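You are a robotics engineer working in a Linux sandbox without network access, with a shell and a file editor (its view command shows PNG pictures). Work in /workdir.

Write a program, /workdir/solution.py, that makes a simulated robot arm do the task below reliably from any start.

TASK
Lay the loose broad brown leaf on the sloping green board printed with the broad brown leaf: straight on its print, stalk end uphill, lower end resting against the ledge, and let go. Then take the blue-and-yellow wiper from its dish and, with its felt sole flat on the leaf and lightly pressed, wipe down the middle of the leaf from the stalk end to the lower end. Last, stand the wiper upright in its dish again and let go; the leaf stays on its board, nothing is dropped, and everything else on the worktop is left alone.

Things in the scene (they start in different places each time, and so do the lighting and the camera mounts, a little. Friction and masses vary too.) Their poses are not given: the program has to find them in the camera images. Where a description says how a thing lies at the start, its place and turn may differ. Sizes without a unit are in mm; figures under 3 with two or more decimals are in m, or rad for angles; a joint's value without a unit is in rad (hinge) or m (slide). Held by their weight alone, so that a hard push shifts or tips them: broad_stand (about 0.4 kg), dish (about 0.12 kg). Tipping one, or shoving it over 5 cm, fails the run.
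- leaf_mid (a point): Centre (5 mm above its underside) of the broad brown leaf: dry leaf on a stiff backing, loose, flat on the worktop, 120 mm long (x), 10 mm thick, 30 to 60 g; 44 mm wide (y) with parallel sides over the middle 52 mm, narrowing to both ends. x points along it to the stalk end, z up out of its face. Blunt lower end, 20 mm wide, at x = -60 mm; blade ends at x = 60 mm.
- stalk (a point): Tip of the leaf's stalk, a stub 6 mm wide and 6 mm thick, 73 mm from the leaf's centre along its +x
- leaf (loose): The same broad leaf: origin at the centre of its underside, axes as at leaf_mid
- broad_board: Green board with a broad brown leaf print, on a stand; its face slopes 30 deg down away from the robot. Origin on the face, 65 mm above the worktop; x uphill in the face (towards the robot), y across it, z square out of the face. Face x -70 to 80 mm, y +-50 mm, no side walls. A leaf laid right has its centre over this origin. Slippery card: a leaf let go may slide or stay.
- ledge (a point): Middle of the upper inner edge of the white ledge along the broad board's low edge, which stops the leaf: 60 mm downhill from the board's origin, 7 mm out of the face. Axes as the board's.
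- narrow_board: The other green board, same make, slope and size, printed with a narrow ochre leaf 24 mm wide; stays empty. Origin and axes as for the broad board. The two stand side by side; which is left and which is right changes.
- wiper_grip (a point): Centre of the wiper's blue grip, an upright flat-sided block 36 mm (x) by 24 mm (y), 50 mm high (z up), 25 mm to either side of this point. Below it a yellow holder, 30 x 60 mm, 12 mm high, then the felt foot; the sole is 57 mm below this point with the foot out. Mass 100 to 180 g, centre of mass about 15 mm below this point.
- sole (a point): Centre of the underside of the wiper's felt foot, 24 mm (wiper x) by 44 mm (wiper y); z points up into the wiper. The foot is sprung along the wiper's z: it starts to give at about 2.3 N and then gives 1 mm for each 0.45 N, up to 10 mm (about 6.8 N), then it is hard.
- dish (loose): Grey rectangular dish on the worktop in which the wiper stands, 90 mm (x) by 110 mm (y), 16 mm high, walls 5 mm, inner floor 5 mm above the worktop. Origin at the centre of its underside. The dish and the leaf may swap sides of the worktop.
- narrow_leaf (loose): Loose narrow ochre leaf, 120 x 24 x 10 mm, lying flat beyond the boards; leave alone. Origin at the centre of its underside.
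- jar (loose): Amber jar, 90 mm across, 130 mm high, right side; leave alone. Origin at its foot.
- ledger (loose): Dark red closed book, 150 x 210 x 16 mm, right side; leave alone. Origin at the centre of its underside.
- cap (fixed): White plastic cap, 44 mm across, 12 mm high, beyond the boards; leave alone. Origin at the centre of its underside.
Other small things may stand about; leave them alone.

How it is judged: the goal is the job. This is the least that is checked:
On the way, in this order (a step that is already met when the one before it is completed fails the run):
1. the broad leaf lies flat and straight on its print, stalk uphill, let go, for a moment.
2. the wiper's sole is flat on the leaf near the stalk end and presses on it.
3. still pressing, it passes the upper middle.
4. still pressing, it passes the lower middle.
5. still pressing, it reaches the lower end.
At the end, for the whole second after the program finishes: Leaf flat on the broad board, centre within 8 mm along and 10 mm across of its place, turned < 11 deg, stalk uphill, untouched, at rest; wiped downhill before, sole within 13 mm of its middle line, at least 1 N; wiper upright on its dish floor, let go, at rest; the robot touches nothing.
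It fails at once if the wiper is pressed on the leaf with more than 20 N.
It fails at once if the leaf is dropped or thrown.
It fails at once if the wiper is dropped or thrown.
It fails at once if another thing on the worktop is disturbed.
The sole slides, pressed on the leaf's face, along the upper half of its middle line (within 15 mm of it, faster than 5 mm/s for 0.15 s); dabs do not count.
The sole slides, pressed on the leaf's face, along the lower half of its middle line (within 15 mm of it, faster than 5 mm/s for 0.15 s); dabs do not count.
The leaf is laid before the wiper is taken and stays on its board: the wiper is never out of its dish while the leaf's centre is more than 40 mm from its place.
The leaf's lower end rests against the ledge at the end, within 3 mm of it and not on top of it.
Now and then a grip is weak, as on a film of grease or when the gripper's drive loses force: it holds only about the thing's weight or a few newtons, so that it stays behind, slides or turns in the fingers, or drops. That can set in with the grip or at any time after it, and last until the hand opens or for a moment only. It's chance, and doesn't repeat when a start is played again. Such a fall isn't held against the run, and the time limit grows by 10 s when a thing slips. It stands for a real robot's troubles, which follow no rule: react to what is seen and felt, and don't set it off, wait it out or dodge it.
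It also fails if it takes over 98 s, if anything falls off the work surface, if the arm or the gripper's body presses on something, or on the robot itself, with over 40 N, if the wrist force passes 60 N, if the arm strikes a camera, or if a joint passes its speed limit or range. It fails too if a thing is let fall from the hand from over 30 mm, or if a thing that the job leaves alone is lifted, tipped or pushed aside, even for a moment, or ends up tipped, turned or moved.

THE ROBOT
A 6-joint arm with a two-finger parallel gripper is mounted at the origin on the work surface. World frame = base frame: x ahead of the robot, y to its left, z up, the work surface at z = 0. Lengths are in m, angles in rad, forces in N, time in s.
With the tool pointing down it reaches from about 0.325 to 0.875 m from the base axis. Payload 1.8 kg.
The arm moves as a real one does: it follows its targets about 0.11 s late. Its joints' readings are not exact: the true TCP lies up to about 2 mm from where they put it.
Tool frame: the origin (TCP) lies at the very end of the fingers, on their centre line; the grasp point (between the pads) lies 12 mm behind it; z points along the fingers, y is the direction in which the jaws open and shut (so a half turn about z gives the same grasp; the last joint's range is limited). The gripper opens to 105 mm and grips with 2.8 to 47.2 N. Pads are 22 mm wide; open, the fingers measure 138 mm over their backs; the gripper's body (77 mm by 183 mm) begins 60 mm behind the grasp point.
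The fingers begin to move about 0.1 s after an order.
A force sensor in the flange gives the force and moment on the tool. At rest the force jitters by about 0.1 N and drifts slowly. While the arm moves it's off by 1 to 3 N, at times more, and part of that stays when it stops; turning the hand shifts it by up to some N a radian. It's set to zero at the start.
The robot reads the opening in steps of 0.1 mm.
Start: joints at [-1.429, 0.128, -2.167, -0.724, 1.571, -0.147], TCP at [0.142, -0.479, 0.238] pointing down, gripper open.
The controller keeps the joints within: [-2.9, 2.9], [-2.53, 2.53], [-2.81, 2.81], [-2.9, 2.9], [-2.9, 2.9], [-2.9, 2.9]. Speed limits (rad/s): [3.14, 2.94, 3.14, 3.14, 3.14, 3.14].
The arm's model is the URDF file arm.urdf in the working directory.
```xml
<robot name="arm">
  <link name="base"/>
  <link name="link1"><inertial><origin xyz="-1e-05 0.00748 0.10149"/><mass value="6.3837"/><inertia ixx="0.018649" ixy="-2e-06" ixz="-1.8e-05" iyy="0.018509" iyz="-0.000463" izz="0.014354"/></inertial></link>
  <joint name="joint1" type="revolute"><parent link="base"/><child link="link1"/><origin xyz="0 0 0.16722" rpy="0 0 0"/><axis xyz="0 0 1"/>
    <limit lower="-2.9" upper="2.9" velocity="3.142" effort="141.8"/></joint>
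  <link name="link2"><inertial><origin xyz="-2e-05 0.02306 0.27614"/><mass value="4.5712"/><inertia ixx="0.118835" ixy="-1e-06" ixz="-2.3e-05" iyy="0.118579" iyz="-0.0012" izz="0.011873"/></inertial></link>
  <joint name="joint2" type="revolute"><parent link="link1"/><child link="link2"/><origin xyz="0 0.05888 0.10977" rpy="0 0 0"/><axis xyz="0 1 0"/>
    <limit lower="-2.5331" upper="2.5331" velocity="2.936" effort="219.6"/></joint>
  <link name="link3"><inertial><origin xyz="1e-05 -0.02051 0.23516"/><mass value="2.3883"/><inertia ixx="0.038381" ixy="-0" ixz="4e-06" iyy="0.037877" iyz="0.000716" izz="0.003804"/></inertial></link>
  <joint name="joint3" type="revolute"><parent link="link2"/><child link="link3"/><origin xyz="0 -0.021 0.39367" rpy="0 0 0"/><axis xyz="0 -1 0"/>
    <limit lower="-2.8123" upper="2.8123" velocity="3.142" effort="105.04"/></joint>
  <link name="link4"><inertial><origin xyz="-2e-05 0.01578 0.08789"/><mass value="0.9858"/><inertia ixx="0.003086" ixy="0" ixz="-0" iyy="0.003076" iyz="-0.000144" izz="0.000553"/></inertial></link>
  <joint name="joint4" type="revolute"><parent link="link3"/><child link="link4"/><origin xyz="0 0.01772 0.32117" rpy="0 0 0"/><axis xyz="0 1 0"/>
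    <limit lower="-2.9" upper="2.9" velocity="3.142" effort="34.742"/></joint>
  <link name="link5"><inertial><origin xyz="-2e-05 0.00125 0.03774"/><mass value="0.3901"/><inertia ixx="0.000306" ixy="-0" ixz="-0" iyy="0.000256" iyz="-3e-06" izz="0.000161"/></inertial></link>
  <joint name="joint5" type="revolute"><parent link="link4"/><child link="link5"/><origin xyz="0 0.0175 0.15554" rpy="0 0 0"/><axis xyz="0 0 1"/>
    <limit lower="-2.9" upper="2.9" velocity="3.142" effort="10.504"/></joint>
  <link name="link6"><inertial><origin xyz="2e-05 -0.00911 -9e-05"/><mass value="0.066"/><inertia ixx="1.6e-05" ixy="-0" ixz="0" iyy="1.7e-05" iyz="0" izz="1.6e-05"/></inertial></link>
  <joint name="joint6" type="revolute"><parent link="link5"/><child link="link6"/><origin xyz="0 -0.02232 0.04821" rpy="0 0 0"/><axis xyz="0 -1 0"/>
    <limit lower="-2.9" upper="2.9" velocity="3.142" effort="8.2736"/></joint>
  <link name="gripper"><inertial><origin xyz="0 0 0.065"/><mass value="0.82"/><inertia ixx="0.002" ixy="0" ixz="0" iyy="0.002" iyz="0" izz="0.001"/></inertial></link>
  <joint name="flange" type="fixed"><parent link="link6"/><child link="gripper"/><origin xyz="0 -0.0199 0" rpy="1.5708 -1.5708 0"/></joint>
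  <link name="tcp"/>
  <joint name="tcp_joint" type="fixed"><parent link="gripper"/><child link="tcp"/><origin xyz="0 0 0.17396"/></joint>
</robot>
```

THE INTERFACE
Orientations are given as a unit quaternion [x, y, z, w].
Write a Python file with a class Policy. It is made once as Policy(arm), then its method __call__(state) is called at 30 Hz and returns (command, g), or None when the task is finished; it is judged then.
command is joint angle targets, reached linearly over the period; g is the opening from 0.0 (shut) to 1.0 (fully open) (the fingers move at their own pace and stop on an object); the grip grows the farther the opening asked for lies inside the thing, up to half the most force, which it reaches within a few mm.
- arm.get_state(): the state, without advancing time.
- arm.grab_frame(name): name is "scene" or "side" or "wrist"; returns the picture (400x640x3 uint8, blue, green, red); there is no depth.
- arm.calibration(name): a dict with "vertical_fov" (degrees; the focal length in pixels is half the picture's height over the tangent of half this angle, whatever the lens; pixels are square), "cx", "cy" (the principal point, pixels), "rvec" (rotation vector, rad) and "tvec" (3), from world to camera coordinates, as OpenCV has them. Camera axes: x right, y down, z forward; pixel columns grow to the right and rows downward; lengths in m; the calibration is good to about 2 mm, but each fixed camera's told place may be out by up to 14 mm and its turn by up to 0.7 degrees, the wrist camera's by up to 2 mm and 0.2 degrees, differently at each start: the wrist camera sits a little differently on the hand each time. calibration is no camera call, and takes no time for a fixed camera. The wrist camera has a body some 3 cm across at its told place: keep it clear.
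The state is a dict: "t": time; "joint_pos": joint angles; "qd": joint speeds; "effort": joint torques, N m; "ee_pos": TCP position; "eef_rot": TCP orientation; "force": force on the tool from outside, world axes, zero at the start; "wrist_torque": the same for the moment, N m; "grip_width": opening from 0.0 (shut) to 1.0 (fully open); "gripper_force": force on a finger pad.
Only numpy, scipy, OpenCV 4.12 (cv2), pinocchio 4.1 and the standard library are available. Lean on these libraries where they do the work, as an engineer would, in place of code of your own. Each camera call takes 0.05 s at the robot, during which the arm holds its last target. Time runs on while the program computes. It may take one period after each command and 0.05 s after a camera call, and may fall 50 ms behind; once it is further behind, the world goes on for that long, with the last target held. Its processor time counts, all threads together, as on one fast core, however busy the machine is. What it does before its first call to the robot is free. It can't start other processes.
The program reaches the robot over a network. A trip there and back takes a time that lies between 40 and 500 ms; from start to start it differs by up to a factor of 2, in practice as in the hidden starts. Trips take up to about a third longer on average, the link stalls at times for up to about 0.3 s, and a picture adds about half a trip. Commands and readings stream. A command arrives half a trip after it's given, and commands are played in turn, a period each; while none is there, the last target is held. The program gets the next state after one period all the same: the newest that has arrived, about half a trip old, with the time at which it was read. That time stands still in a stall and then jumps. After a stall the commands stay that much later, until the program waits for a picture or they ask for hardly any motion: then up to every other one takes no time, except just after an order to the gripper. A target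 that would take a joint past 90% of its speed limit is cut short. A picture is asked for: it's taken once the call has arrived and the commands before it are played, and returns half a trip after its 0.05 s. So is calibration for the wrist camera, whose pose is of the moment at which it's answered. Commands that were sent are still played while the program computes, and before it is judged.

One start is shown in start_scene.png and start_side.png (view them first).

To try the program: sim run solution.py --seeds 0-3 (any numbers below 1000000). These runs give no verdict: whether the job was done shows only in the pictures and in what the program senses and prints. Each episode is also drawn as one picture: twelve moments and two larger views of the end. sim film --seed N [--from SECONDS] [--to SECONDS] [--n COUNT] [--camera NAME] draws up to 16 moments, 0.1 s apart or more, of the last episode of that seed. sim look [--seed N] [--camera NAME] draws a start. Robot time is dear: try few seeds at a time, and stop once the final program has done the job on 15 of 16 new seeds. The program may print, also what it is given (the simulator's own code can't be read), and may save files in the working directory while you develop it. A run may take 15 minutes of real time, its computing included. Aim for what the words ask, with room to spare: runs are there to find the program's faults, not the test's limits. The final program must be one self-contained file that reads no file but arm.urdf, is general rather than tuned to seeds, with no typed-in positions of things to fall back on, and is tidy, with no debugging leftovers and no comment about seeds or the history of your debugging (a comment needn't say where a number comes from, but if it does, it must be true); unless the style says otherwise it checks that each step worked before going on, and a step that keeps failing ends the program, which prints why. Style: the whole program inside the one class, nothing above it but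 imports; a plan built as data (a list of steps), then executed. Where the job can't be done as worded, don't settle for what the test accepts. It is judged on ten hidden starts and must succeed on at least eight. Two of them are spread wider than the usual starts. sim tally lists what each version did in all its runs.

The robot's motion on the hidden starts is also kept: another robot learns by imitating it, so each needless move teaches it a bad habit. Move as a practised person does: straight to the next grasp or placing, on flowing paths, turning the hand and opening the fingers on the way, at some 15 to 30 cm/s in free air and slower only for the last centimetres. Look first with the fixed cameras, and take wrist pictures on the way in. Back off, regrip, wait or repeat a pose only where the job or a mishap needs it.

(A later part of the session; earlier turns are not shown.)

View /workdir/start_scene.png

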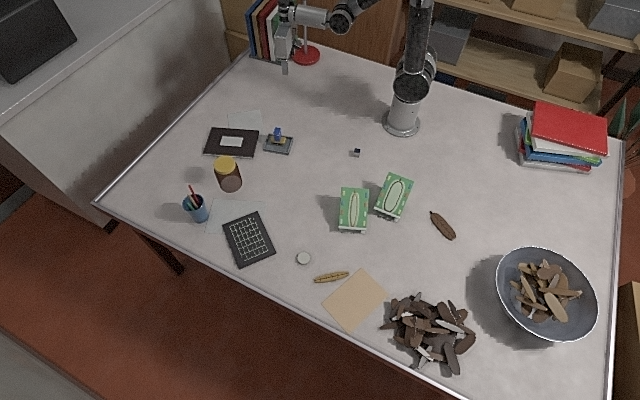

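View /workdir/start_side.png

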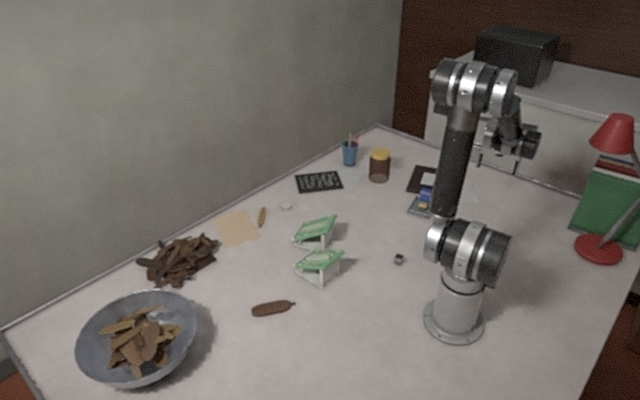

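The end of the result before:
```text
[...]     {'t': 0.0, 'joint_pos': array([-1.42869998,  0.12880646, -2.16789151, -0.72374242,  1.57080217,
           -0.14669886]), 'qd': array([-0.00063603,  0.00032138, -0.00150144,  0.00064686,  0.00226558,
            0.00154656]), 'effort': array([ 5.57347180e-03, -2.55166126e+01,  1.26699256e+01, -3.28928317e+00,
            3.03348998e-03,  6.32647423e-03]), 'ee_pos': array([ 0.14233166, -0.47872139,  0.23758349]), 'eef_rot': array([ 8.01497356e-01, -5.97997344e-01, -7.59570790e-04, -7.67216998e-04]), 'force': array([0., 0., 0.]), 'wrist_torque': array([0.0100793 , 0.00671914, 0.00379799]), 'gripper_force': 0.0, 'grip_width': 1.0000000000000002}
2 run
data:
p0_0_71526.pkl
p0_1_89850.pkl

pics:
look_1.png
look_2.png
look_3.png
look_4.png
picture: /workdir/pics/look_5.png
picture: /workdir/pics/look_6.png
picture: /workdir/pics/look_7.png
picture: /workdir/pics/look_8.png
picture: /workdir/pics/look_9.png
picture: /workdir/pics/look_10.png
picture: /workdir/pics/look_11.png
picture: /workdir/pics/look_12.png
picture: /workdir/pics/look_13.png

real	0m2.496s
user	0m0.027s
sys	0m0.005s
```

```bash
cd /workdir; python3 -c "
import cv2,numpy as np
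im=[cv2.imread('pics/look_%d.png'%i) for i in range(5,14)]
cv2.imwrite('dev/m.png',np.vstack([np.hstack(im[i:i+3]) for i in (0,3,6)]))
import pickle,glob
from scipy.spatial.transform import Rotation as R
np.set_printoptions(precision=4,suppress=True)
for f in sorted(glob.glob('data/p0*')):
    d=pickle.load(open(f,'rb'))
    for n in ('scene','side','wrist'):
        c=d[n][1];Rm=R.from_rotvec(c['rvec']).as_matrix();p=-Rm.T@c['tvec'];print(n,p)
    Rt=R.from_quat(d['st']['eef_rot']).as_matrix()
    print(Rt,Rt.T@(p-d['st']['ee_pos']),Rt.T@Rm.T,sep='\n')
d=pickle.load(open(sorted(glob.glob('data/p0*'))[0],'rb'))
cv2.imwrite('dev/a.png',np.vstack([cv2.resize(d['scene'][0][130:330,180:520],None,fx=4,fy=4,interpolation=cv2.INTER_CUBIC),cv2.resize(d['side'][0][160:360,140:480],None,fx=4,fy=4,interpolation=cv2.INTER_CUBIC)]))
"
```

View /workdir/dev/m.png

View /workdir/dev/a.png

```text
scene [1.1667 0.1408 1.1327]
side [-0.2923  0.8686  1.027 ]
wrist [ 0.1837 -0.5507  0.3918]
[[ 0.2848 -0.9586 -0.0003]
 [-0.9586 -0.2848  0.0021]
 [-0.0021 -0.0003 -1.    ]]
[ 0.0804 -0.0192 -0.1544]
[[ 0.     -0.956  -0.2933]
 [ 1.     -0.0004  0.0014]
 [-0.0015 -0.2933  0.956 ]]
scene [1.1605 0.1599 1.1787]
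side [-0.2921  0.8551  1.0117]
wrist [ 0.1837 -0.5507  0.3918]
[[ 0.2848 -0.9586 -0.0003]
 [-0.9586 -0.2848  0.0021]
 [-0.0021 -0.0003 -1.    ]]
[ 0.0804 -0.0192 -0.1544]
[[ 0.     -0.956  -0.2933]
 [ 1.     -0.0004  0.0014]
 [-0.0015 -0.2933  0.956 ]]
```

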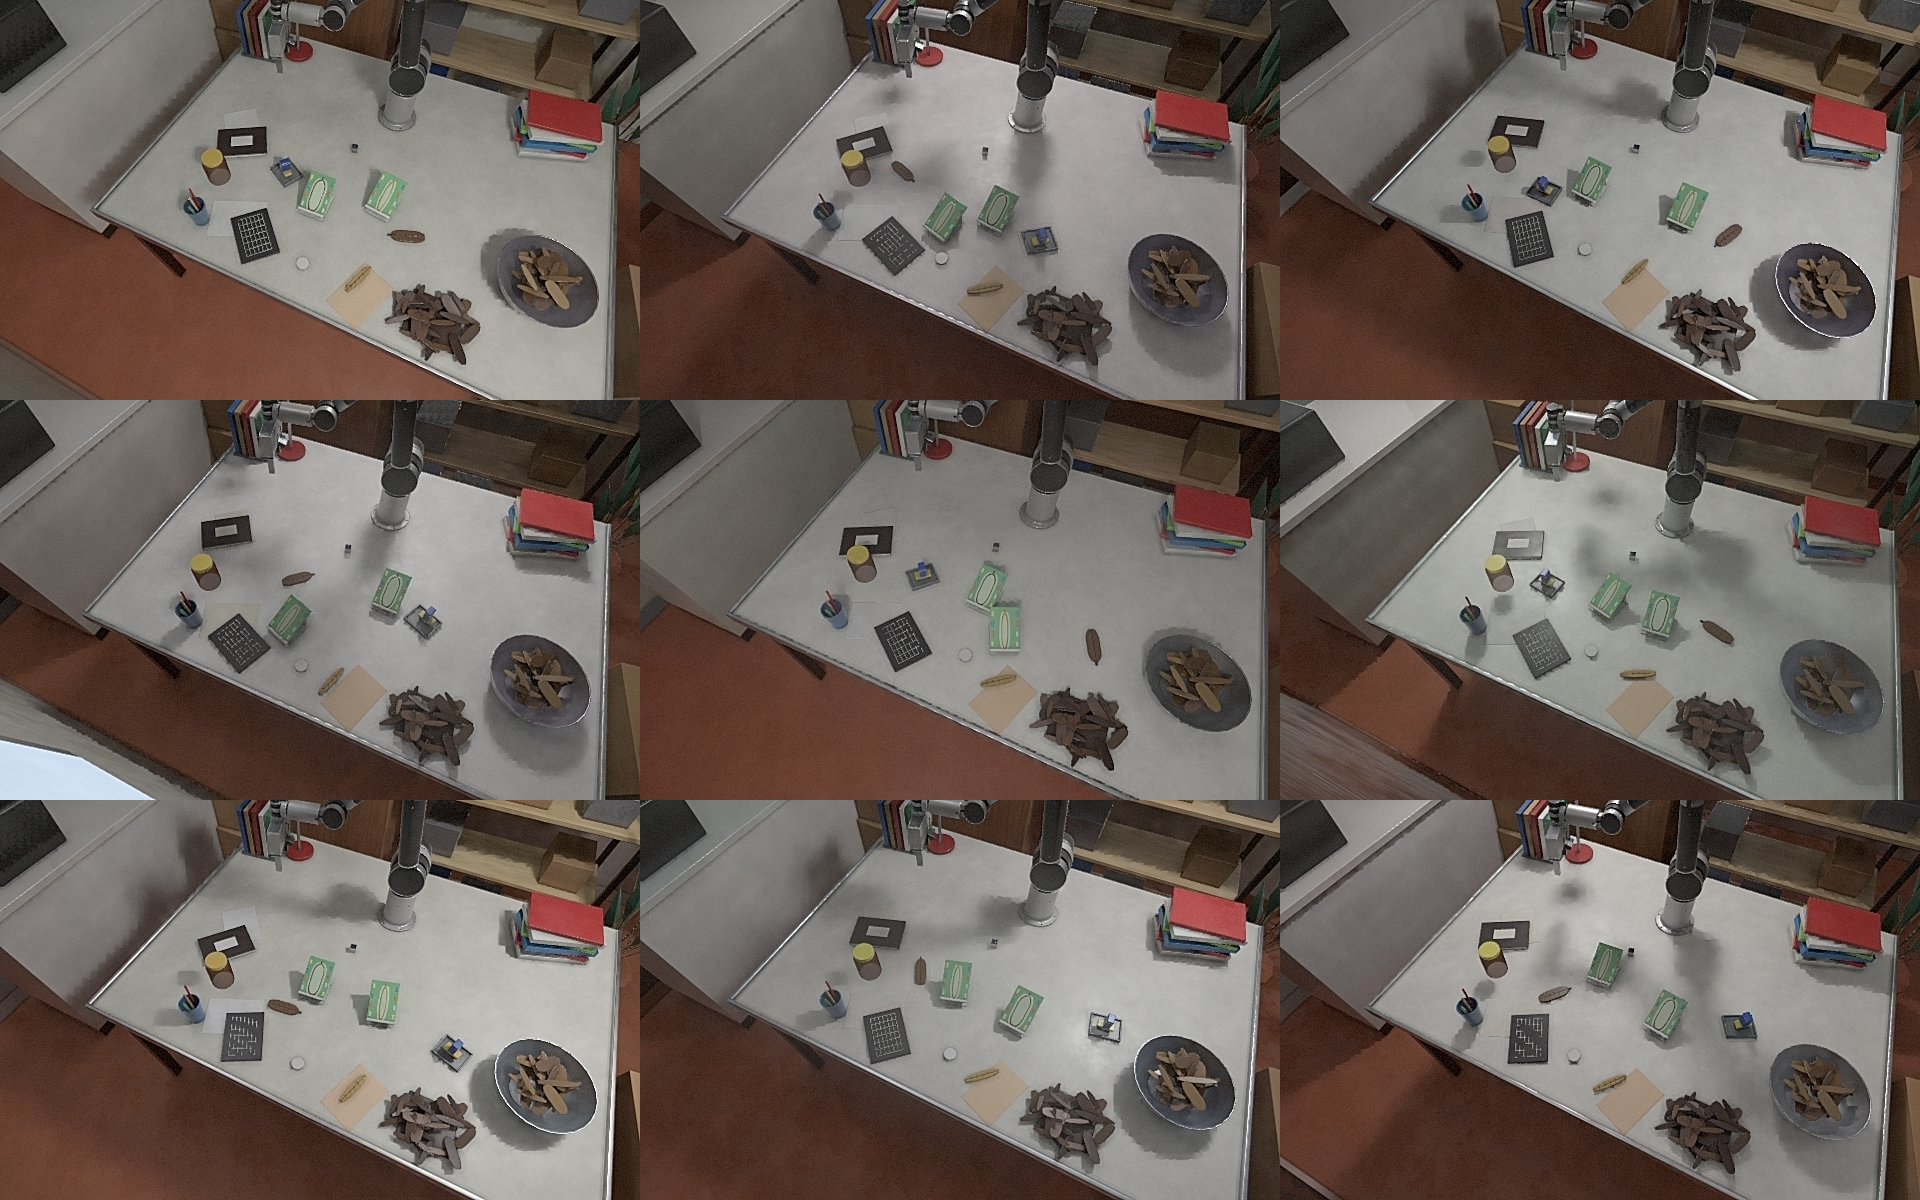

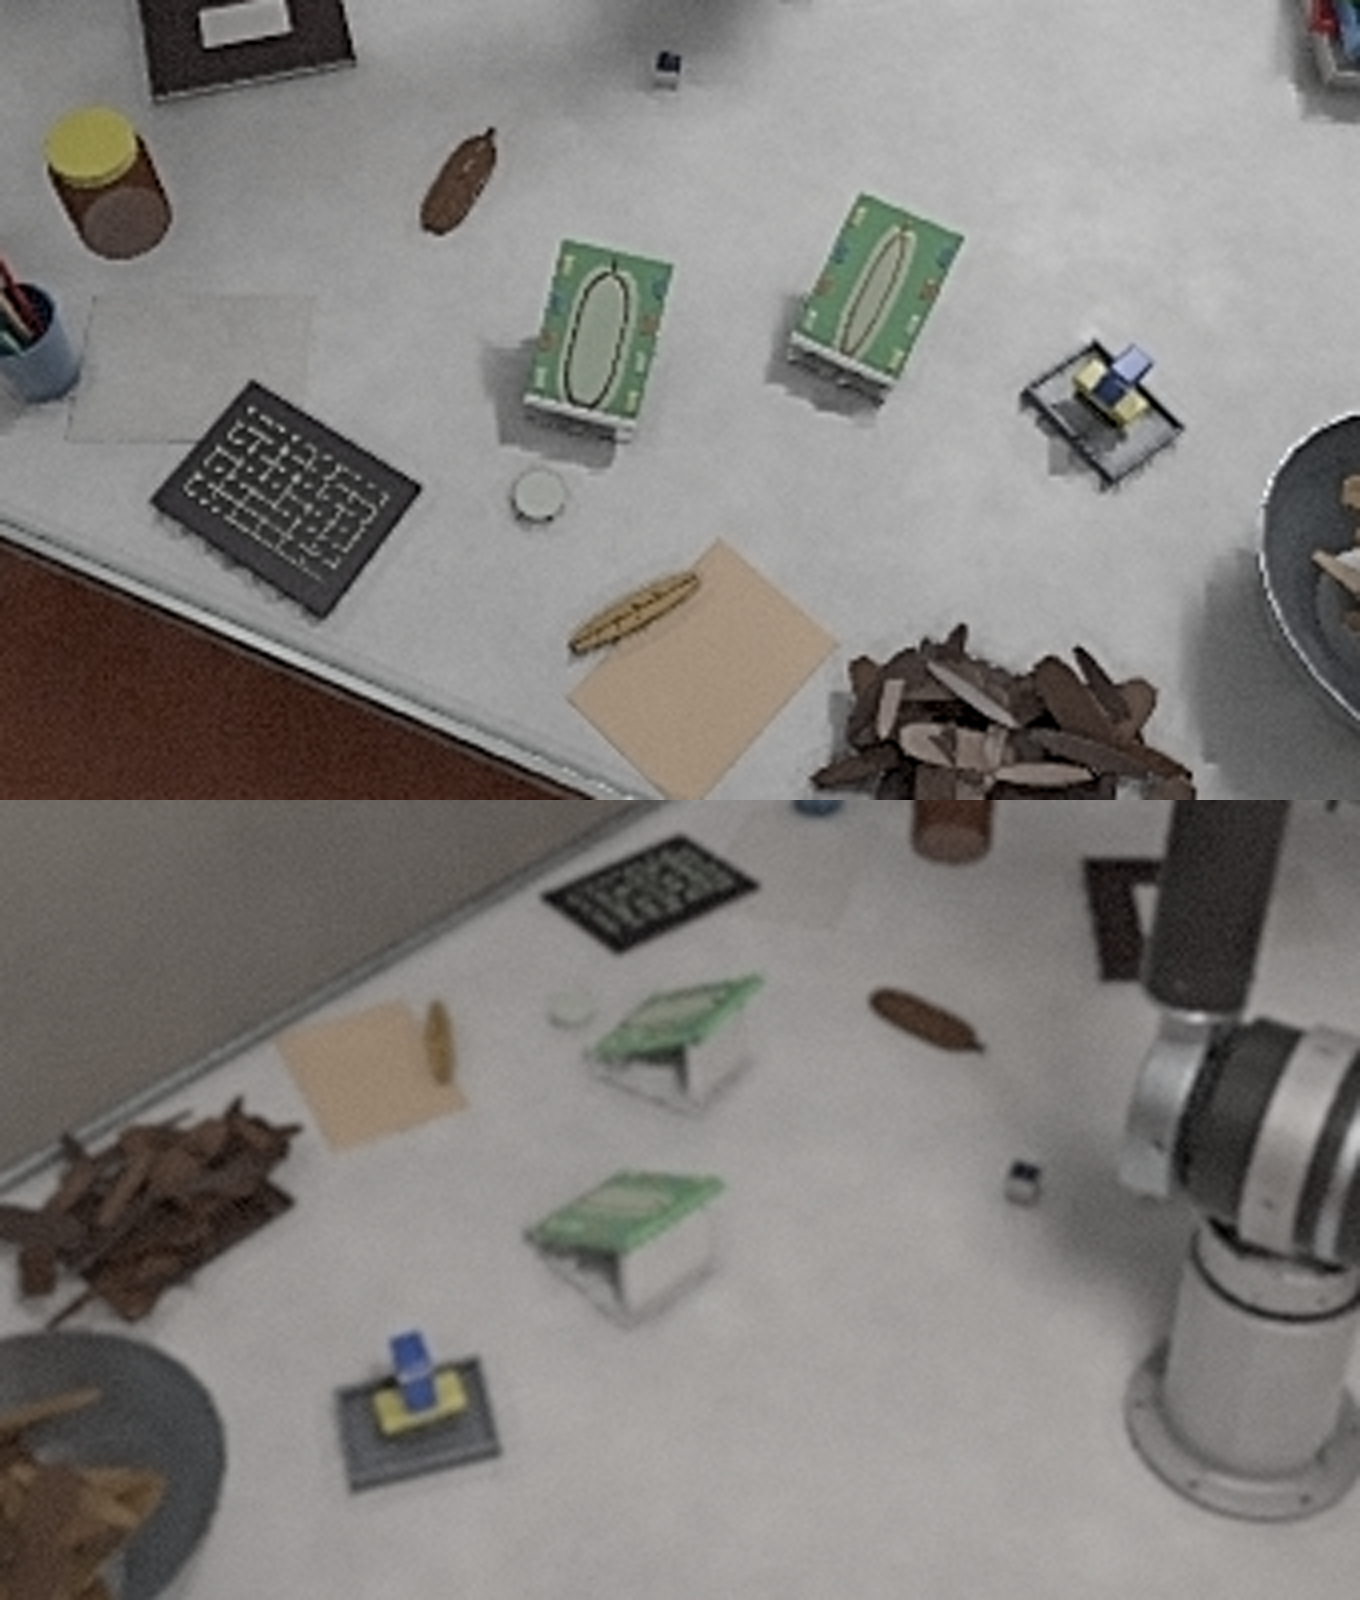

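```bash
cd /workdir; mkdir -p looks; time (for s in $(seq 0 59); do for c in scene side; do p=$(sim look --seed $s --camera $c | awk '{print $2}'); mv $p looks/${c}_$s.png; done; done); ls looks | wc -l
cat > dev/lookcal.py <<'E'
# approximate calibration of the look pictures, from fixed clutter, for offline tests only
import cv2,numpy as np,pickle,glob
from scipy.spatial.transform import Rotation as R
refs=[pickle.load(open(f,'rb')) for f in sorted(glob.glob('data/p0*'))]
sift=cv2.SIFT_create(contrastThreshold=0.015)
def K(c): f=200/np.tan(np.radians(c['vertical_fov']/2)); return np.array([[f,0,c['cx']],[0,f,c['cy']],[0,0,1]])
def feat(im): 
    k,d=sift.detectAndCompute(cv2.resize(im,None,fx=2,fy=2,interpolation=cv2.INTER_CUBIC),None); return (np.array([p.pt for p in k])+.5)/2-.5,d
out={}
for n in ('scene','side'):
    im,c=refs[0][n]; k0,d0=feat(im); Rm=R.from_rotvec(c['rvec']).as_matrix(); o=-Rm.T@c['tvec']
    ray=(Rm.T@np.linalg.inv(K(c))@np.c_[k0,np.ones(len(k0))].T).T
    P=o+ray*((0.03-o[2])/ray[:,2])[:,None]
    ok=(P[:,0]>-.1)&(P[:,0]<.95)&(abs(P[:,1])<.8)
    for s in range(60):
        k,d=feat(cv2.imread(f'looks/{n}_{s}.png'))
        m=[a for a,b in cv2.BFMatcher().knnMatch(d0[ok],d,k=2) if a.distance<.8*b.distance]
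        X=P[ok][[a.queryIdx for a in m]];u=k[[a.trainIdx for a in m]]
        from scipy.optimize import least_squares
        def res(p):
            Rn=R.from_rotvec(p[:3]).as_matrix()@Rm; on=o+p[3:]
            pc=(X-on)@Rn.T@K(c).T
            return np.r_[(pc[:,:2]/pc[:,2:]-u).ravel(),p[3:]*40]
        p=np.zeros(6)
        for fs in (10,3,1.): p=least_squares(res,p,loss='cauchy',f_scale=fs).x
        Rn=R.from_rotvec(p[:3]).as_matrix()@Rm
        out[n,s]=dict(c,rvec=R.from_matrix(Rn).as_rotvec(),tvec=-Rn@(o+p[3:]))
        if s<6: print(n,s,len(m),(np.abs(res(p))<1.5).sum()//2,(o+p[3:]).round(3))
pickle.dump(out,open('looks/cal.pkl','wb'))
E
python3 dev/lookcal.py
```

```text
120
scene 0 290 85 [1.172 0.163 1.16 ]
scene 1 1850 1768 [1.167 0.141 1.133]
scene 2 220 34 [1.192 0.149 1.159]
scene 3 201 36 [0.994 0.481 1.151]
scene 4 247 59 [1.183 0.163 1.156]
scene 5 296 86 [1.17  0.143 1.154]
side 0 96 55 [-0.294  0.853  1.014]
side 1 555 528 [-0.292  0.869  1.027]
side 2 90 41 [-0.277  0.885  1.058]
side 3 87 44 [-0.315  0.874  1.017]
side 4 104 47 [-0.265  0.866  1.032]
side 5 108 63 [-0.298  0.877  1.035]

real	2m0.430s
user	0m4.146s
sys	0m1.264s
```

```bash
cd /workdir; sed -i 's/p=np.zeros(6)/near=np.linalg.norm(k0[ok][[a.queryIdx for a in m]]-u,axis=1)<35; X=X[near];u=u[near]; p=np.zeros(6)/; s/p\[3:\]\*40\]/np.tile(p[3:]*15,6)]/' dev/lookcal.py; python3 dev/lookcal.py
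cat > dev/rect.py <<'E'
import cv2,numpy as np,pickle,sys
cal=pickle.load(open('looks/cal.pkl','rb'))
def K(c): f=200/np.tan(np.radians(c['vertical_fov']/2)); return np.array([[f,0,c['cx']],[0,f,c['cy']],[0,0,1]])
def rect(im,c,z,s=.0025):
    Rm=cv2.Rodrigues(c['rvec'])[0]
    H=K(c)@np.c_[Rm[:,1]*s,Rm[:,0]*s,Rm@[.2,-.6,z]+c['tvec']]
    return cv2.warpPerspective(im,H,(int(1.2/s),int(.65/s)),flags=cv2.INTER_CUBIC|cv2.WARP_INVERSE_MAP)
n=sys.argv[1];a=int(sys.argv[2])
ims=[rect(cv2.imread(f'looks/{n}_{s}.png'),cal[n,s],.01) for s in range(a,a+24)]
for i,m in enumerate(ims): cv2.putText(m,str(a+i),(5,20),0,.7,(0,255,255),2)
cv2.imwrite(f'dev/{n}.png',np.vstack([np.hstack(ims[i:i+4]) for i in range(0,24,4)]))
E
python3 dev/rect.py scene 12;python3 dev/rect.py side 12
```

View /workdir/dev/scene.png

View /workdir/dev/side.png

```text
scene 0 290 91 [1.172 0.163 1.161]
scene 1 1850 1775 [1.167 0.141 1.133]
scene 2 220 42 [1.186 0.165 1.156]
scene 3 201 36 [1.006 0.474 1.141]
scene 4 247 66 [1.182 0.164 1.156]
scene 5 296 93 [1.169 0.142 1.155]
side 0 96 62 [-0.294  0.853  1.014]
side 1 555 535 [-0.292  0.869  1.027]
side 2 90 49 [-0.279  0.885  1.056]
side 3 87 50 [-0.312  0.874  1.019]
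side 4 104 54 [-0.265  0.865  1.033]
side 5 108 70 [-0.298  0.877  1.035]
```

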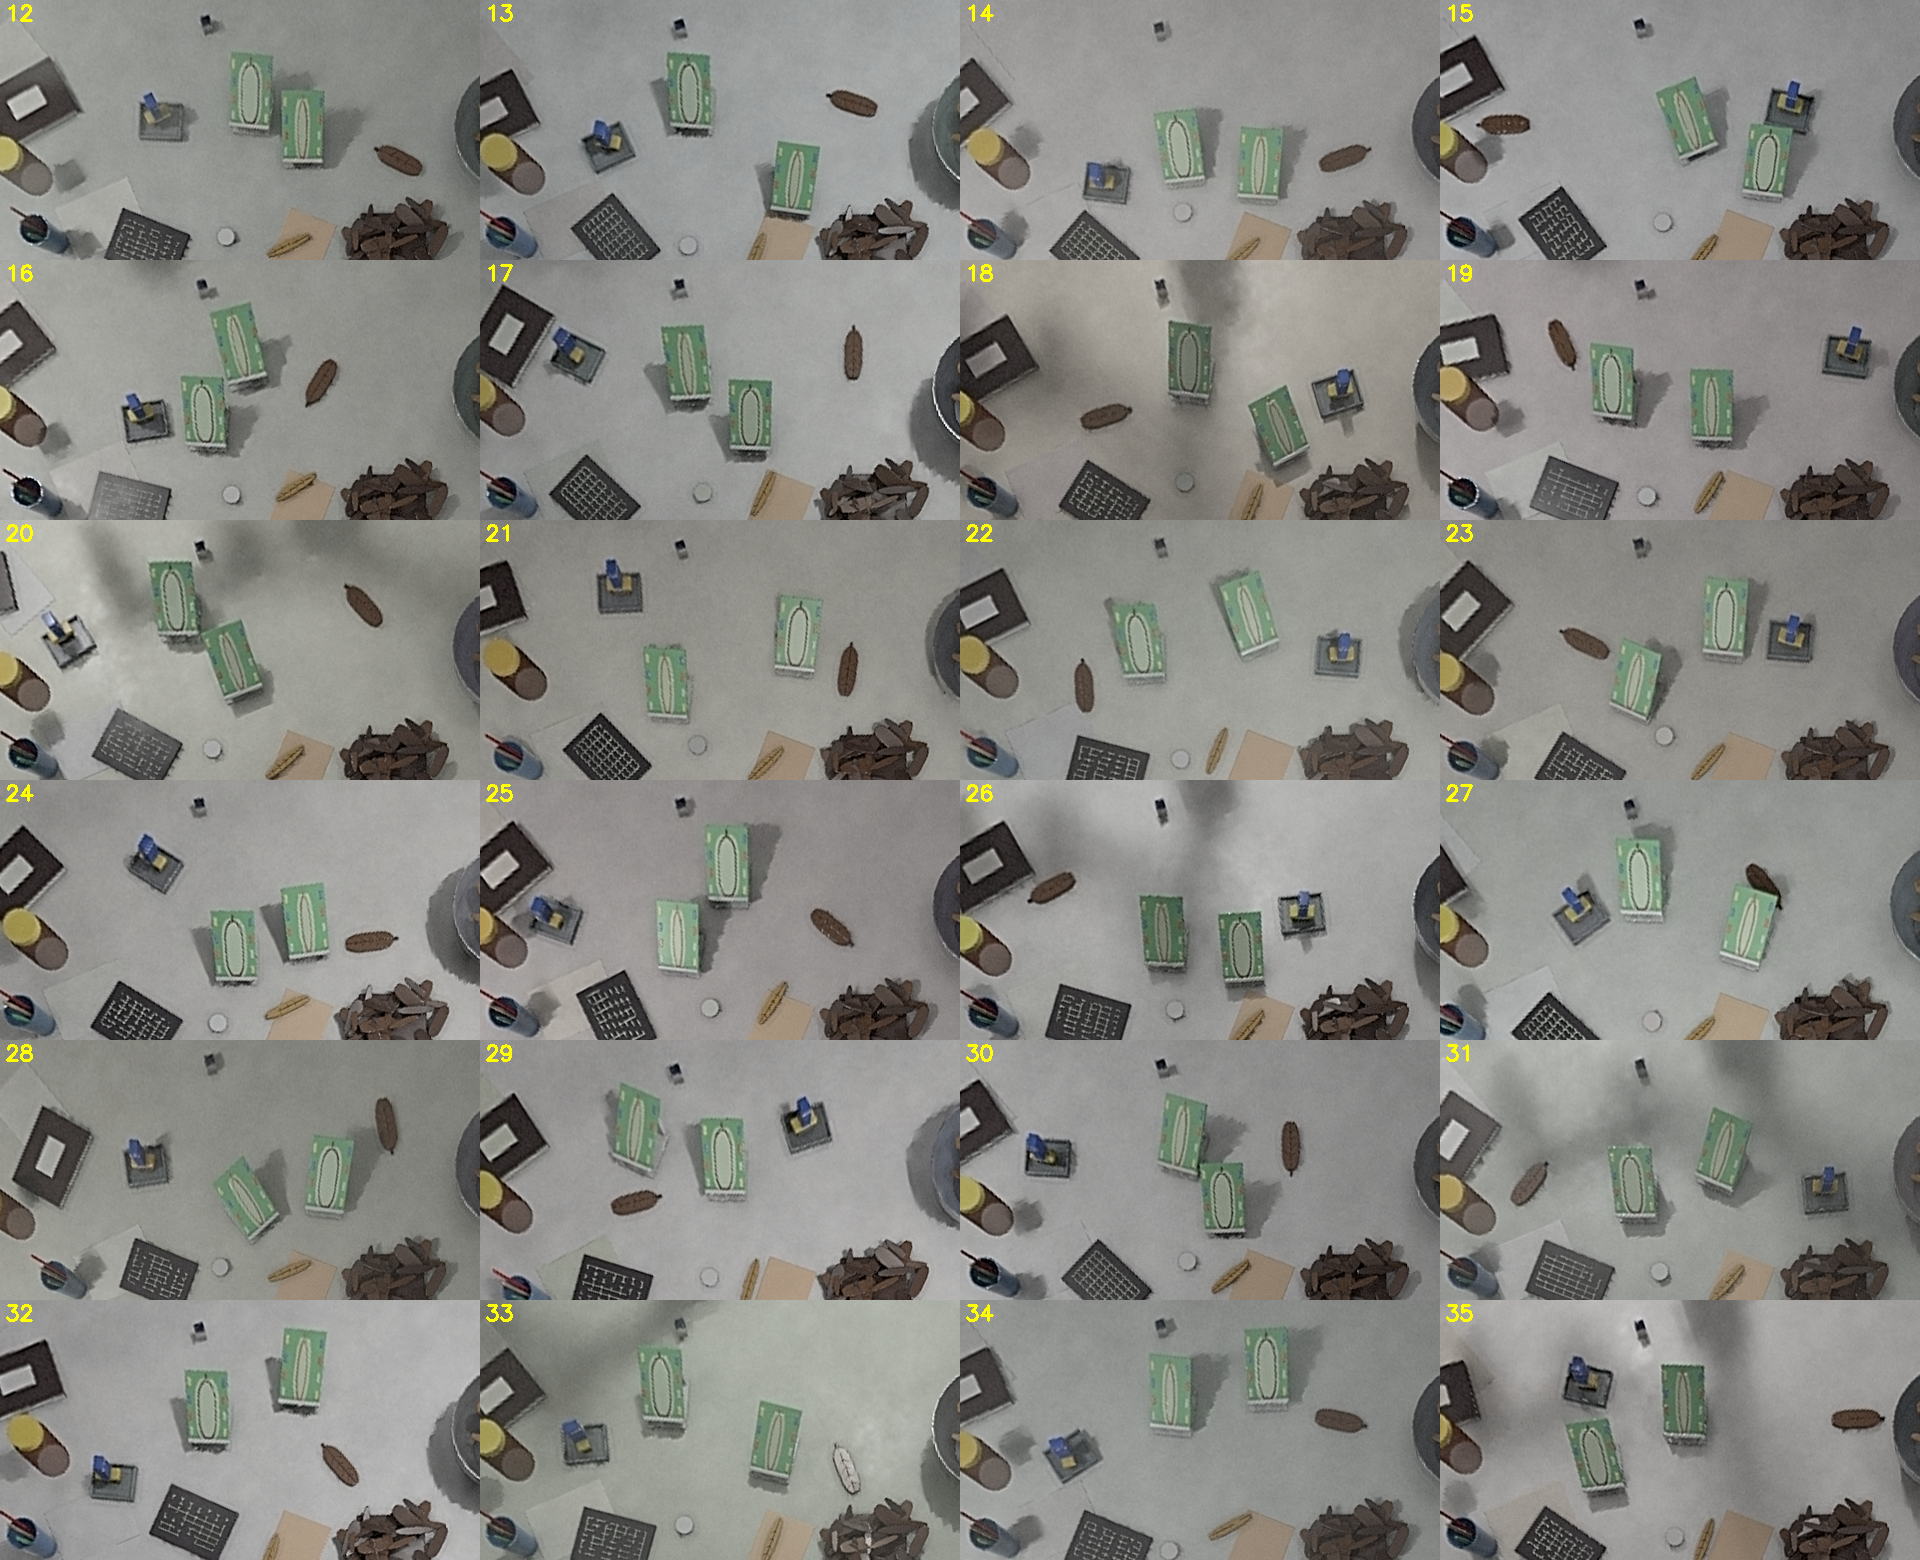

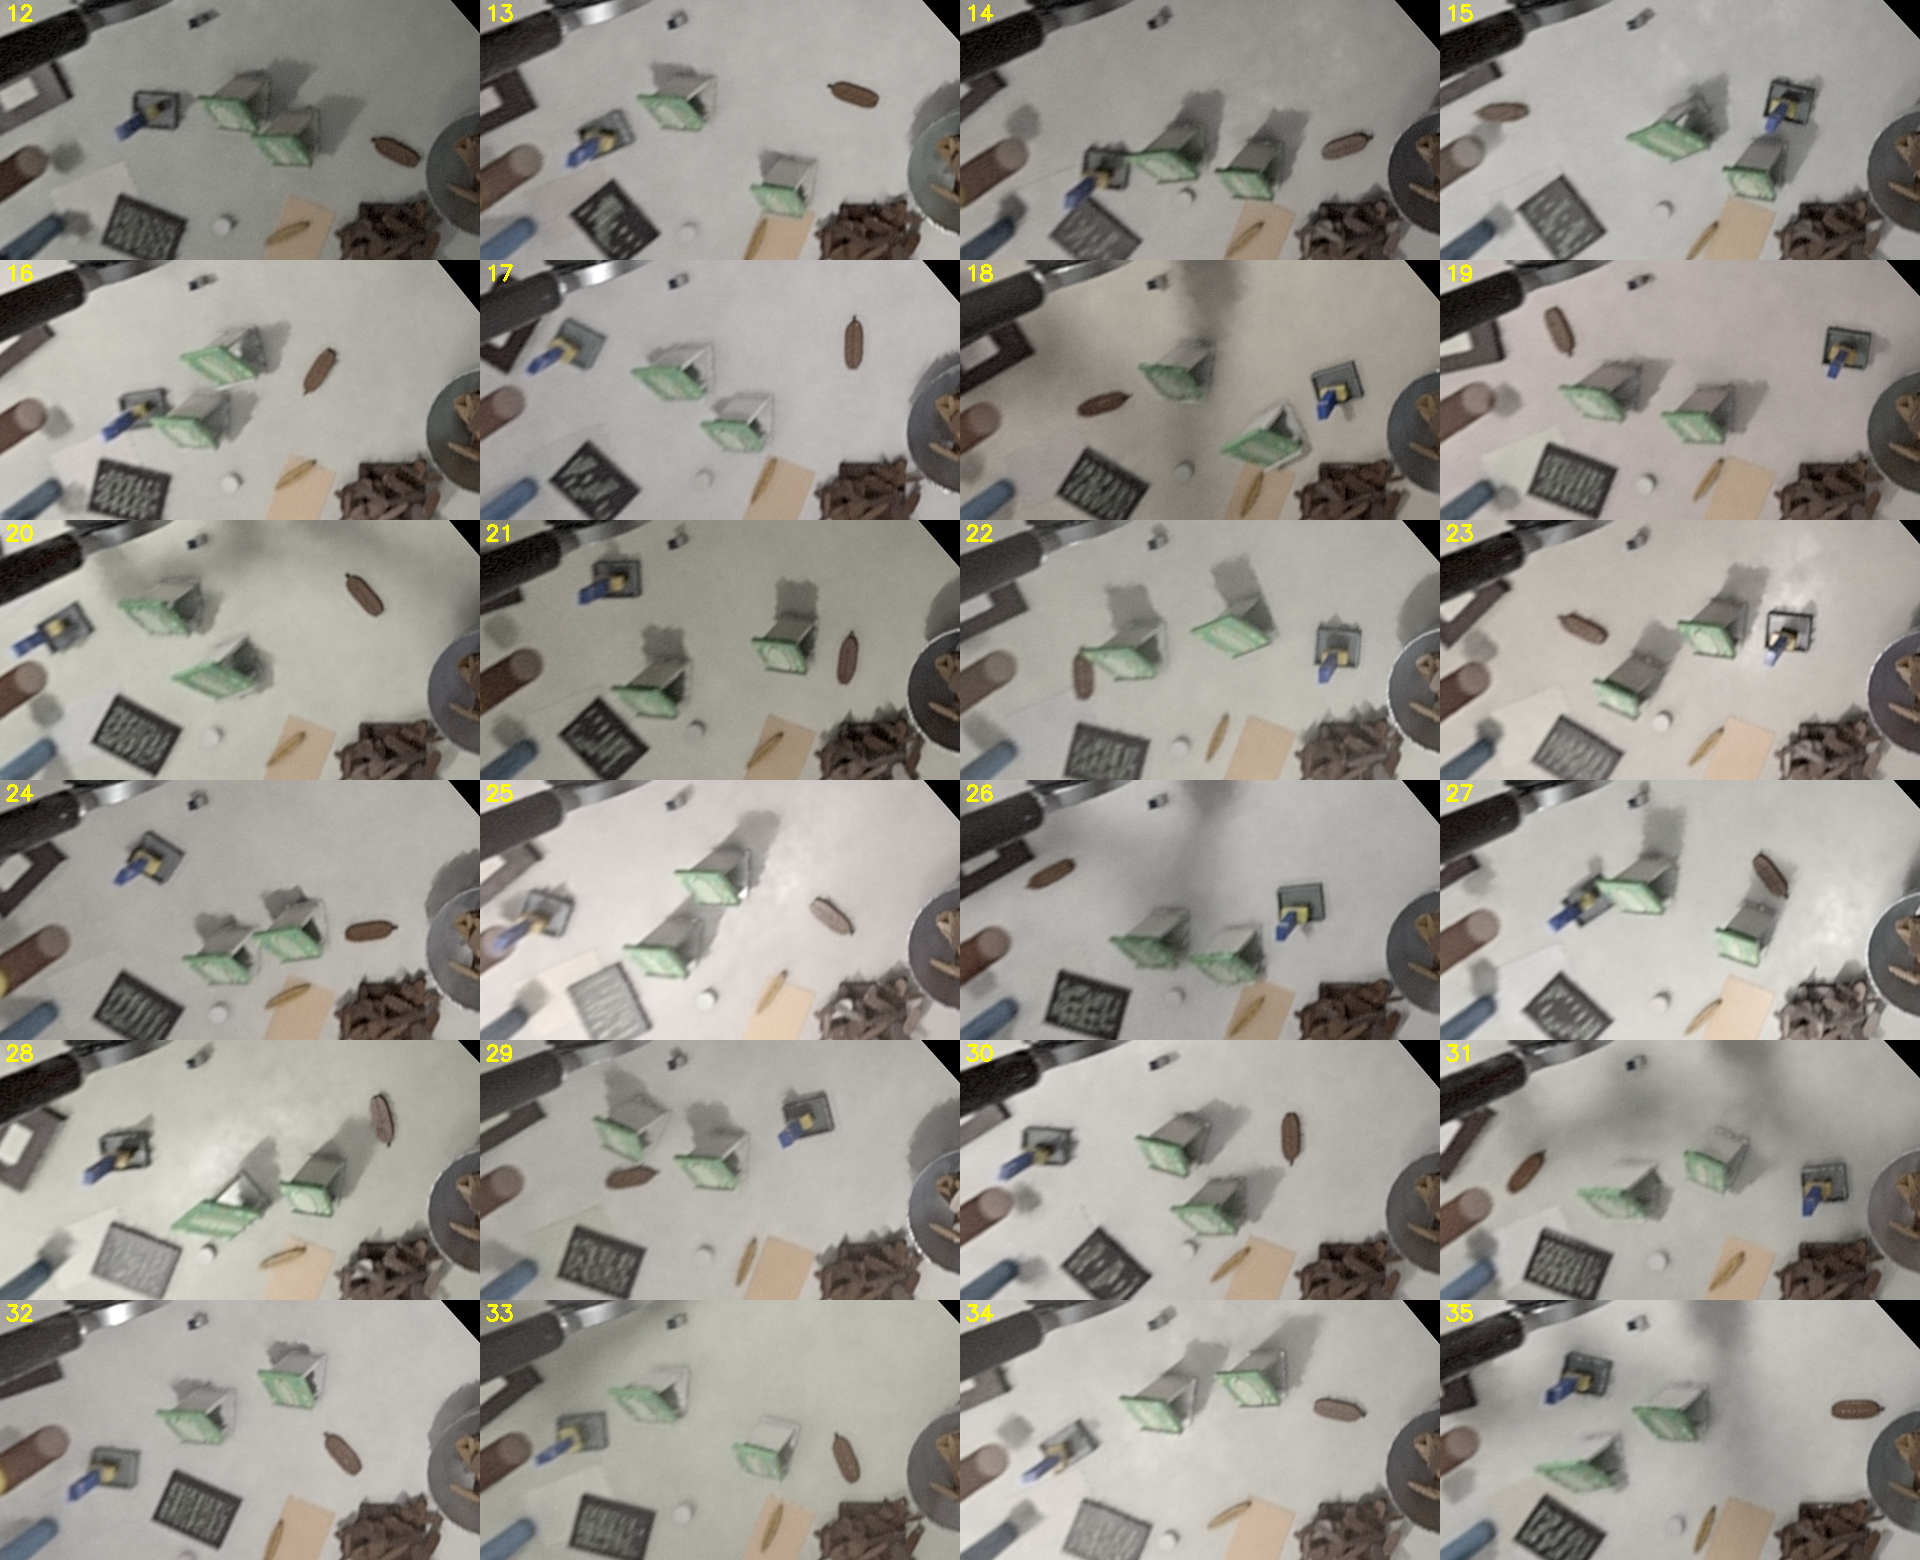

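```bash
cd /workdir; cat > dev/coarse.py <<'E'
import cv2,numpy as np,pickle,time
from types import SimpleNamespace as NS
from scipy.spatial.transform import Rotation
def view(img,c):
    f=200/np.tan(np.radians(c['vertical_fov']/2)); K=np.array([[f,0,c['cx']],[0,f,c['cy']],[0,0,1]])
    R=cv2.Rodrigues(np.asarray(c['rvec']))[0]
    v=NS(img=img,P=K@np.c_[R,c['tvec']],eye=-R.T@c['tvec'])
    L=np.log(cv2.GaussianBlur(img.astype(np.float32),(0,0),.7)+10)
    g=np.stack(np.meshgrid(np.linspace(.25,.7,20),np.linspace(-.45,.45,30),[0]),-1).reshape(-1,3)
    L-=np.median(sample(v,L,g),0)
    b,g,r=cv2.split(L)
    v.L=L;v.green=g-np.maximum(r,b);v.brown=r-g;v.blue=b-np.maximum(r,g);v.yellow=np.minimum(r,g)-b;v.lum=g
    return v
def proj(v,X):
    p=X@v.P[:,:3].T+v.P[:,3]; return p[...,:2]/p[...,2:]
def sample(v,im,X):
    u=proj(v,X).astype(np.float32).reshape(-1,X.shape[-2],2)
    return cv2.remap(im,u,None,cv2.INTER_LINEAR,borderMode=cv2.BORDER_REPLICATE).reshape(X.shape[:-1]+im.shape[2:])
if __name__=='__main__':
    cal=pickle.load(open('looks/cal.pkl','rb'));rows=[]
    for n,s in (('scene',33),('scene',18),('side',25),('side',12),('scene',20)):
        v=view(cv2.imread(f'looks/{n}_{s}.png'),cal[n,s])
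        X=np.stack(np.meshgrid(np.arange(-.6,.6,.0025),np.arange(.2,.85,.0025),[.01]),-1)[:,:,0][...,[1,0,2]]
        rows.append(np.hstack([np.clip(sample(v,getattr(v,k),X)*500+30,0,255) for k in ('green','brown','blue','yellow')]))
    cv2.imwrite('dev/a.png',np.vstack(rows).astype(np.uint8))
E
python3 dev/coarse.py
```

View /workdir/dev/a.png

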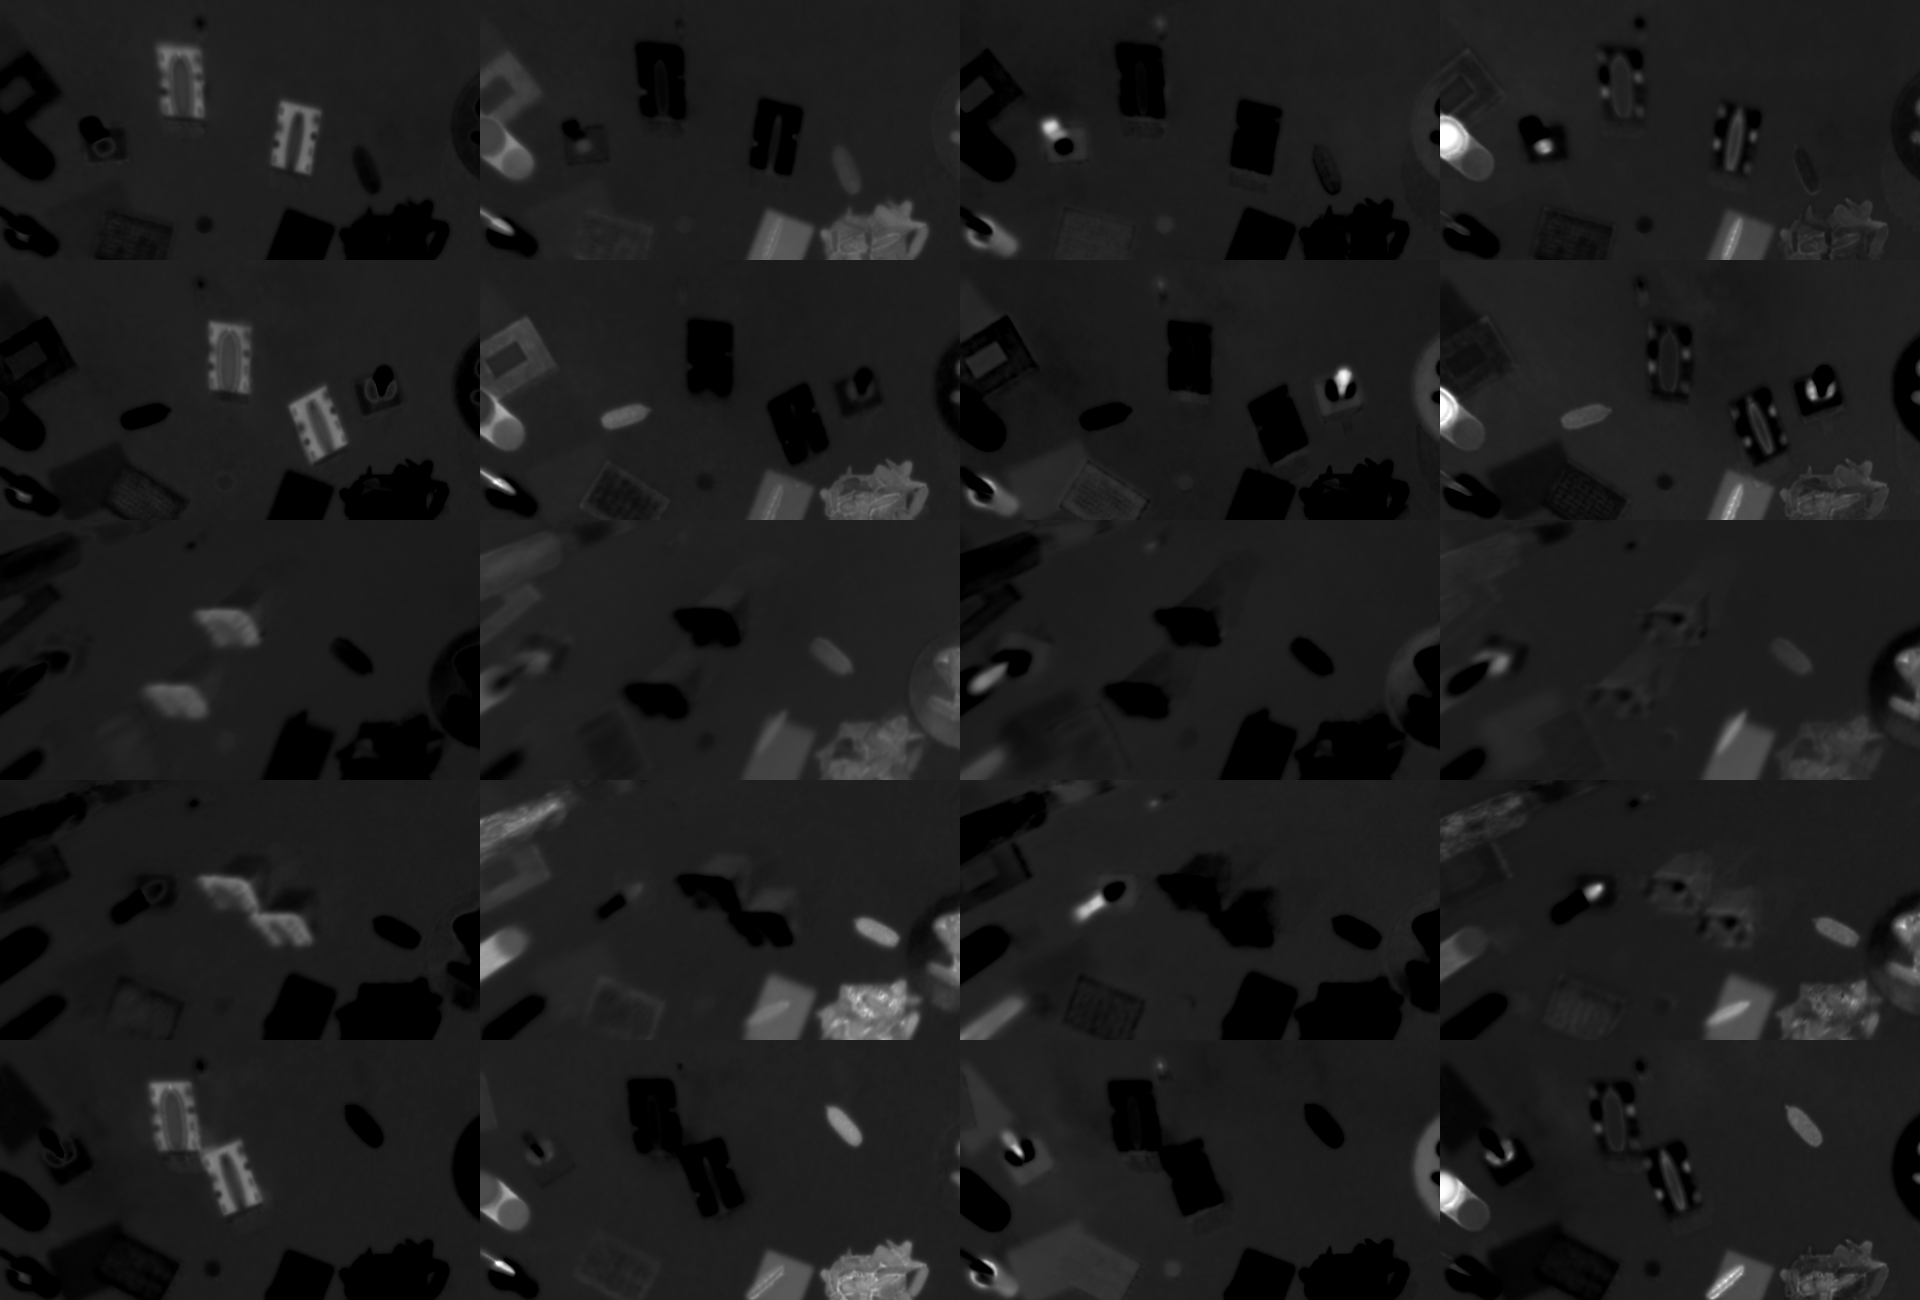

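```bash
cd /workdir; cat > dev/probe1.py <<'E'
import numpy as np, cv2, pickle, os, sys, pinocchio as pin
from scipy.spatial.transform import Rotation
sys.path.insert(0,'/workdir/dev')
from coarse import view, proj, sample
class Policy:
    def __init__(s, arm):
        s.m=pin.buildModelFromUrdf('/workdir/arm.urdf'); s.d=s.m.createData(); s.f=s.m.getFrameId('tcp')
        s.arm=arm; s.gen=s.run(); s.log=[]; s.pics=[]
    def fk(s,q):
        pin.framesForwardKinematics(s.m,s.d,q); return s.d.oMf[s.f].copy()
    def ik(s,w,q):
        q=q.copy(); q[5]=w[5]
        for _ in range(40):
            T=s.fk(q); z=T.rotation[:,2]; e=w[:5]-np.r_[T.translation,z[:2]]
            if abs(e).max()<1e-6: break
            J=pin.computeFrameJacobian(s.m,s.d,q,s.f,pin.LOCAL_WORLD_ALIGNED)
            dq=np.linalg.solve(np.vstack([J[:3],(-pin.skew(z)@J[3:])[:2]])[:,:5],e)
            q[:5]+=dq*min(1,.4/abs(dq).max())
        return q
    def way(s,p,R):
        w=np.r_[p,R[:2,2],0]; q=s.ik(w,np.r_[np.arctan2(p[1],p[0]),s.q[1:]]); D=s.fk(q).rotation.T@R
        w[5]=np.clip(np.arctan2(D[1,0],D[0,0]),-2.85,2.85); return w
    def move(s,*ws):
        for w in ws:
            T=max(np.linalg.norm((w-s.w)[:3])/.25,abs(w-s.w)[5]/1.3,abs(w-s.w)[3:5].max()/.7,.4)*1.3; n=int(T*30); w0=s.w
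            for i in range(1,n+1):
                s.w=w0+(w-w0)*(1-np.cos(np.pi*i/n))/2; s.q=s.ik(s.w,s.q); yield
    def shot(s,tag):
        im=s.arm.grab_frame('wrist'); st=s.arm.get_state(); c=s.arm.calibration('wrist'); s.pics.append((tag,im,st,c,s.arm.get_state(),s.q))
    def __call__(s, st):
        s.st=st
        try: next(s.gen)
        except StopIteration:
            pickle.dump((s.pics,s.log,s.fixed),open('/workdir/data/p1_%d.pkl'%(int(s.fixed['scene'][0].sum())%100000),'wb')); return None
        s.log.append((st,s.q)); return s.q,1.
    def run(s):
        a=s.arm; s.q=s.st['joint_pos'].copy(); T=s.fk(s.q); s.w=np.r_[T.translation,T.rotation[:2,2],s.q[5]]
        s.fixed={n:(a.grab_frame(n),a.calibration(n)) for n in ('scene','side')}
        s.shot('start')
        v=view(*s.fixed['scene'])
        def blobs(im,z,th):
            X=np.stack(np.meshgrid(np.arange(-.42,.5,.0025),np.arange(.3,.68,.0025),[z]),-1)[:,:,0][...,[1,0,2]]
            n,l,stt,c=cv2.connectedComponentsWithStats(cv2.morphologyEx((sample(v,im,X)>th).astype(np.uint8),cv2.MORPH_CLOSE,np.ones((3,3))))
            return [X[l==i] for i in np.argsort(-stt[1:,4])+1]
        leaf=[b for b in blobs(v.brown,.01,.06) if 450<len(b)<1100][0]; lp=leaf.mean(0); ax=np.linalg.svd(leaf-lp,full_matrices=False)[2][0]
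        if ax[0]<0: ax=-ax
        bs=[b.mean(0) for b in blobs(v.green,.065,.08)[:2]]; wp=blobs(v.blue,.07,.25)[0].mean(0)
        print(lp,ax,bs,wp)
        def down(yaw,t=0): return Rotation.from_euler('ZYX',[yaw,t,np.pi]).as_matrix()
        jobs=[('leaf',[(np.r_[lp[:2],h]-ax*.03,down(np.arctan2(ax[1],ax[0]))) for h in (.16,.10)])]
        for b in bs:
            R=down(0,np.pi/6); jobs.append(('board',[(b-R[:,2]*.11-R[:,0]*dx,R) for dx in (.06,0)]))
        jobs.append(('wiper',[(np.r_[wp[:2],h]-[.03,0,0],down(0)) for h in (.2,.14)]))
        jobs.sort(key=lambda j:j[1][0][0][1])
        yield from s.move(s.way([.42,-.25,.24],down(-.5)))
        for tag,ps in jobs:
            for k,(p,R) in enumerate(ps):
                if k==0: yield from s.move(np.r_[s.w[:2],max(s.w[2],.16),s.w[3:]])
                yield from s.move(s.way(p,R))
                s.shot(tag+'_now')
                for _ in range(3): yield
                s.shot(tag)
E
sim run dev/probe1.py --seeds 0-1; ls data pics
```

```text
seed 0: ran (18.52 s)
  peaks (forces smoothed over 0.04 s; joint_speed as a share of its limit): {'wrist_N': 1.58, 'joint_speed': 0.41}
  printed:
    [0.48981674 0.42590249 0.01      ] [ 3.64770664e-01 -9.31097397e-01 -1.08825936e-28] [array([ 0.48993513, -0.17185003,  0.065     ]), array([ 0.53772982, -0.01617526,  0.065     ])] [ 0.50560547 -0.37228516  0.07      ]
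seed 1: ran (16.69 s)
  peaks (forces smoothed over 0.04 s; joint_speed as a share of its limit): {'wrist_N': 1.65, 'joint_speed': 0.46}
  printed:
    [ 0.48042453 -0.23588149  0.01      ] [ 9.99743447e-01 -2.26503982e-02  3.79820238e-28] [array([0.45883359, 0.16877482, 0.065     ]), array([ 0.59362706, -0.04276073,  0.065     ])] [0.48619048 0.37803571 0.07      ]
seed 0 drawn, picture: /workdir/pics/film_4_0.png
seed 1 drawn, picture: /workdir/pics/film_4_1.png
2 run
data:
p0_0_71526.pkl
p0_1_89850.pkl
p1_71526.pkl
p1_89850.pkl

pics:
film_4_0.png
film_4_1.png
look_1.png
look_10.png
look_11.png
look_12.png
look_13.png
look_2.png
look_3.png
look_4.png
look_5.png
look_6.png
look_7.png
look_8.png
look_9.png
```

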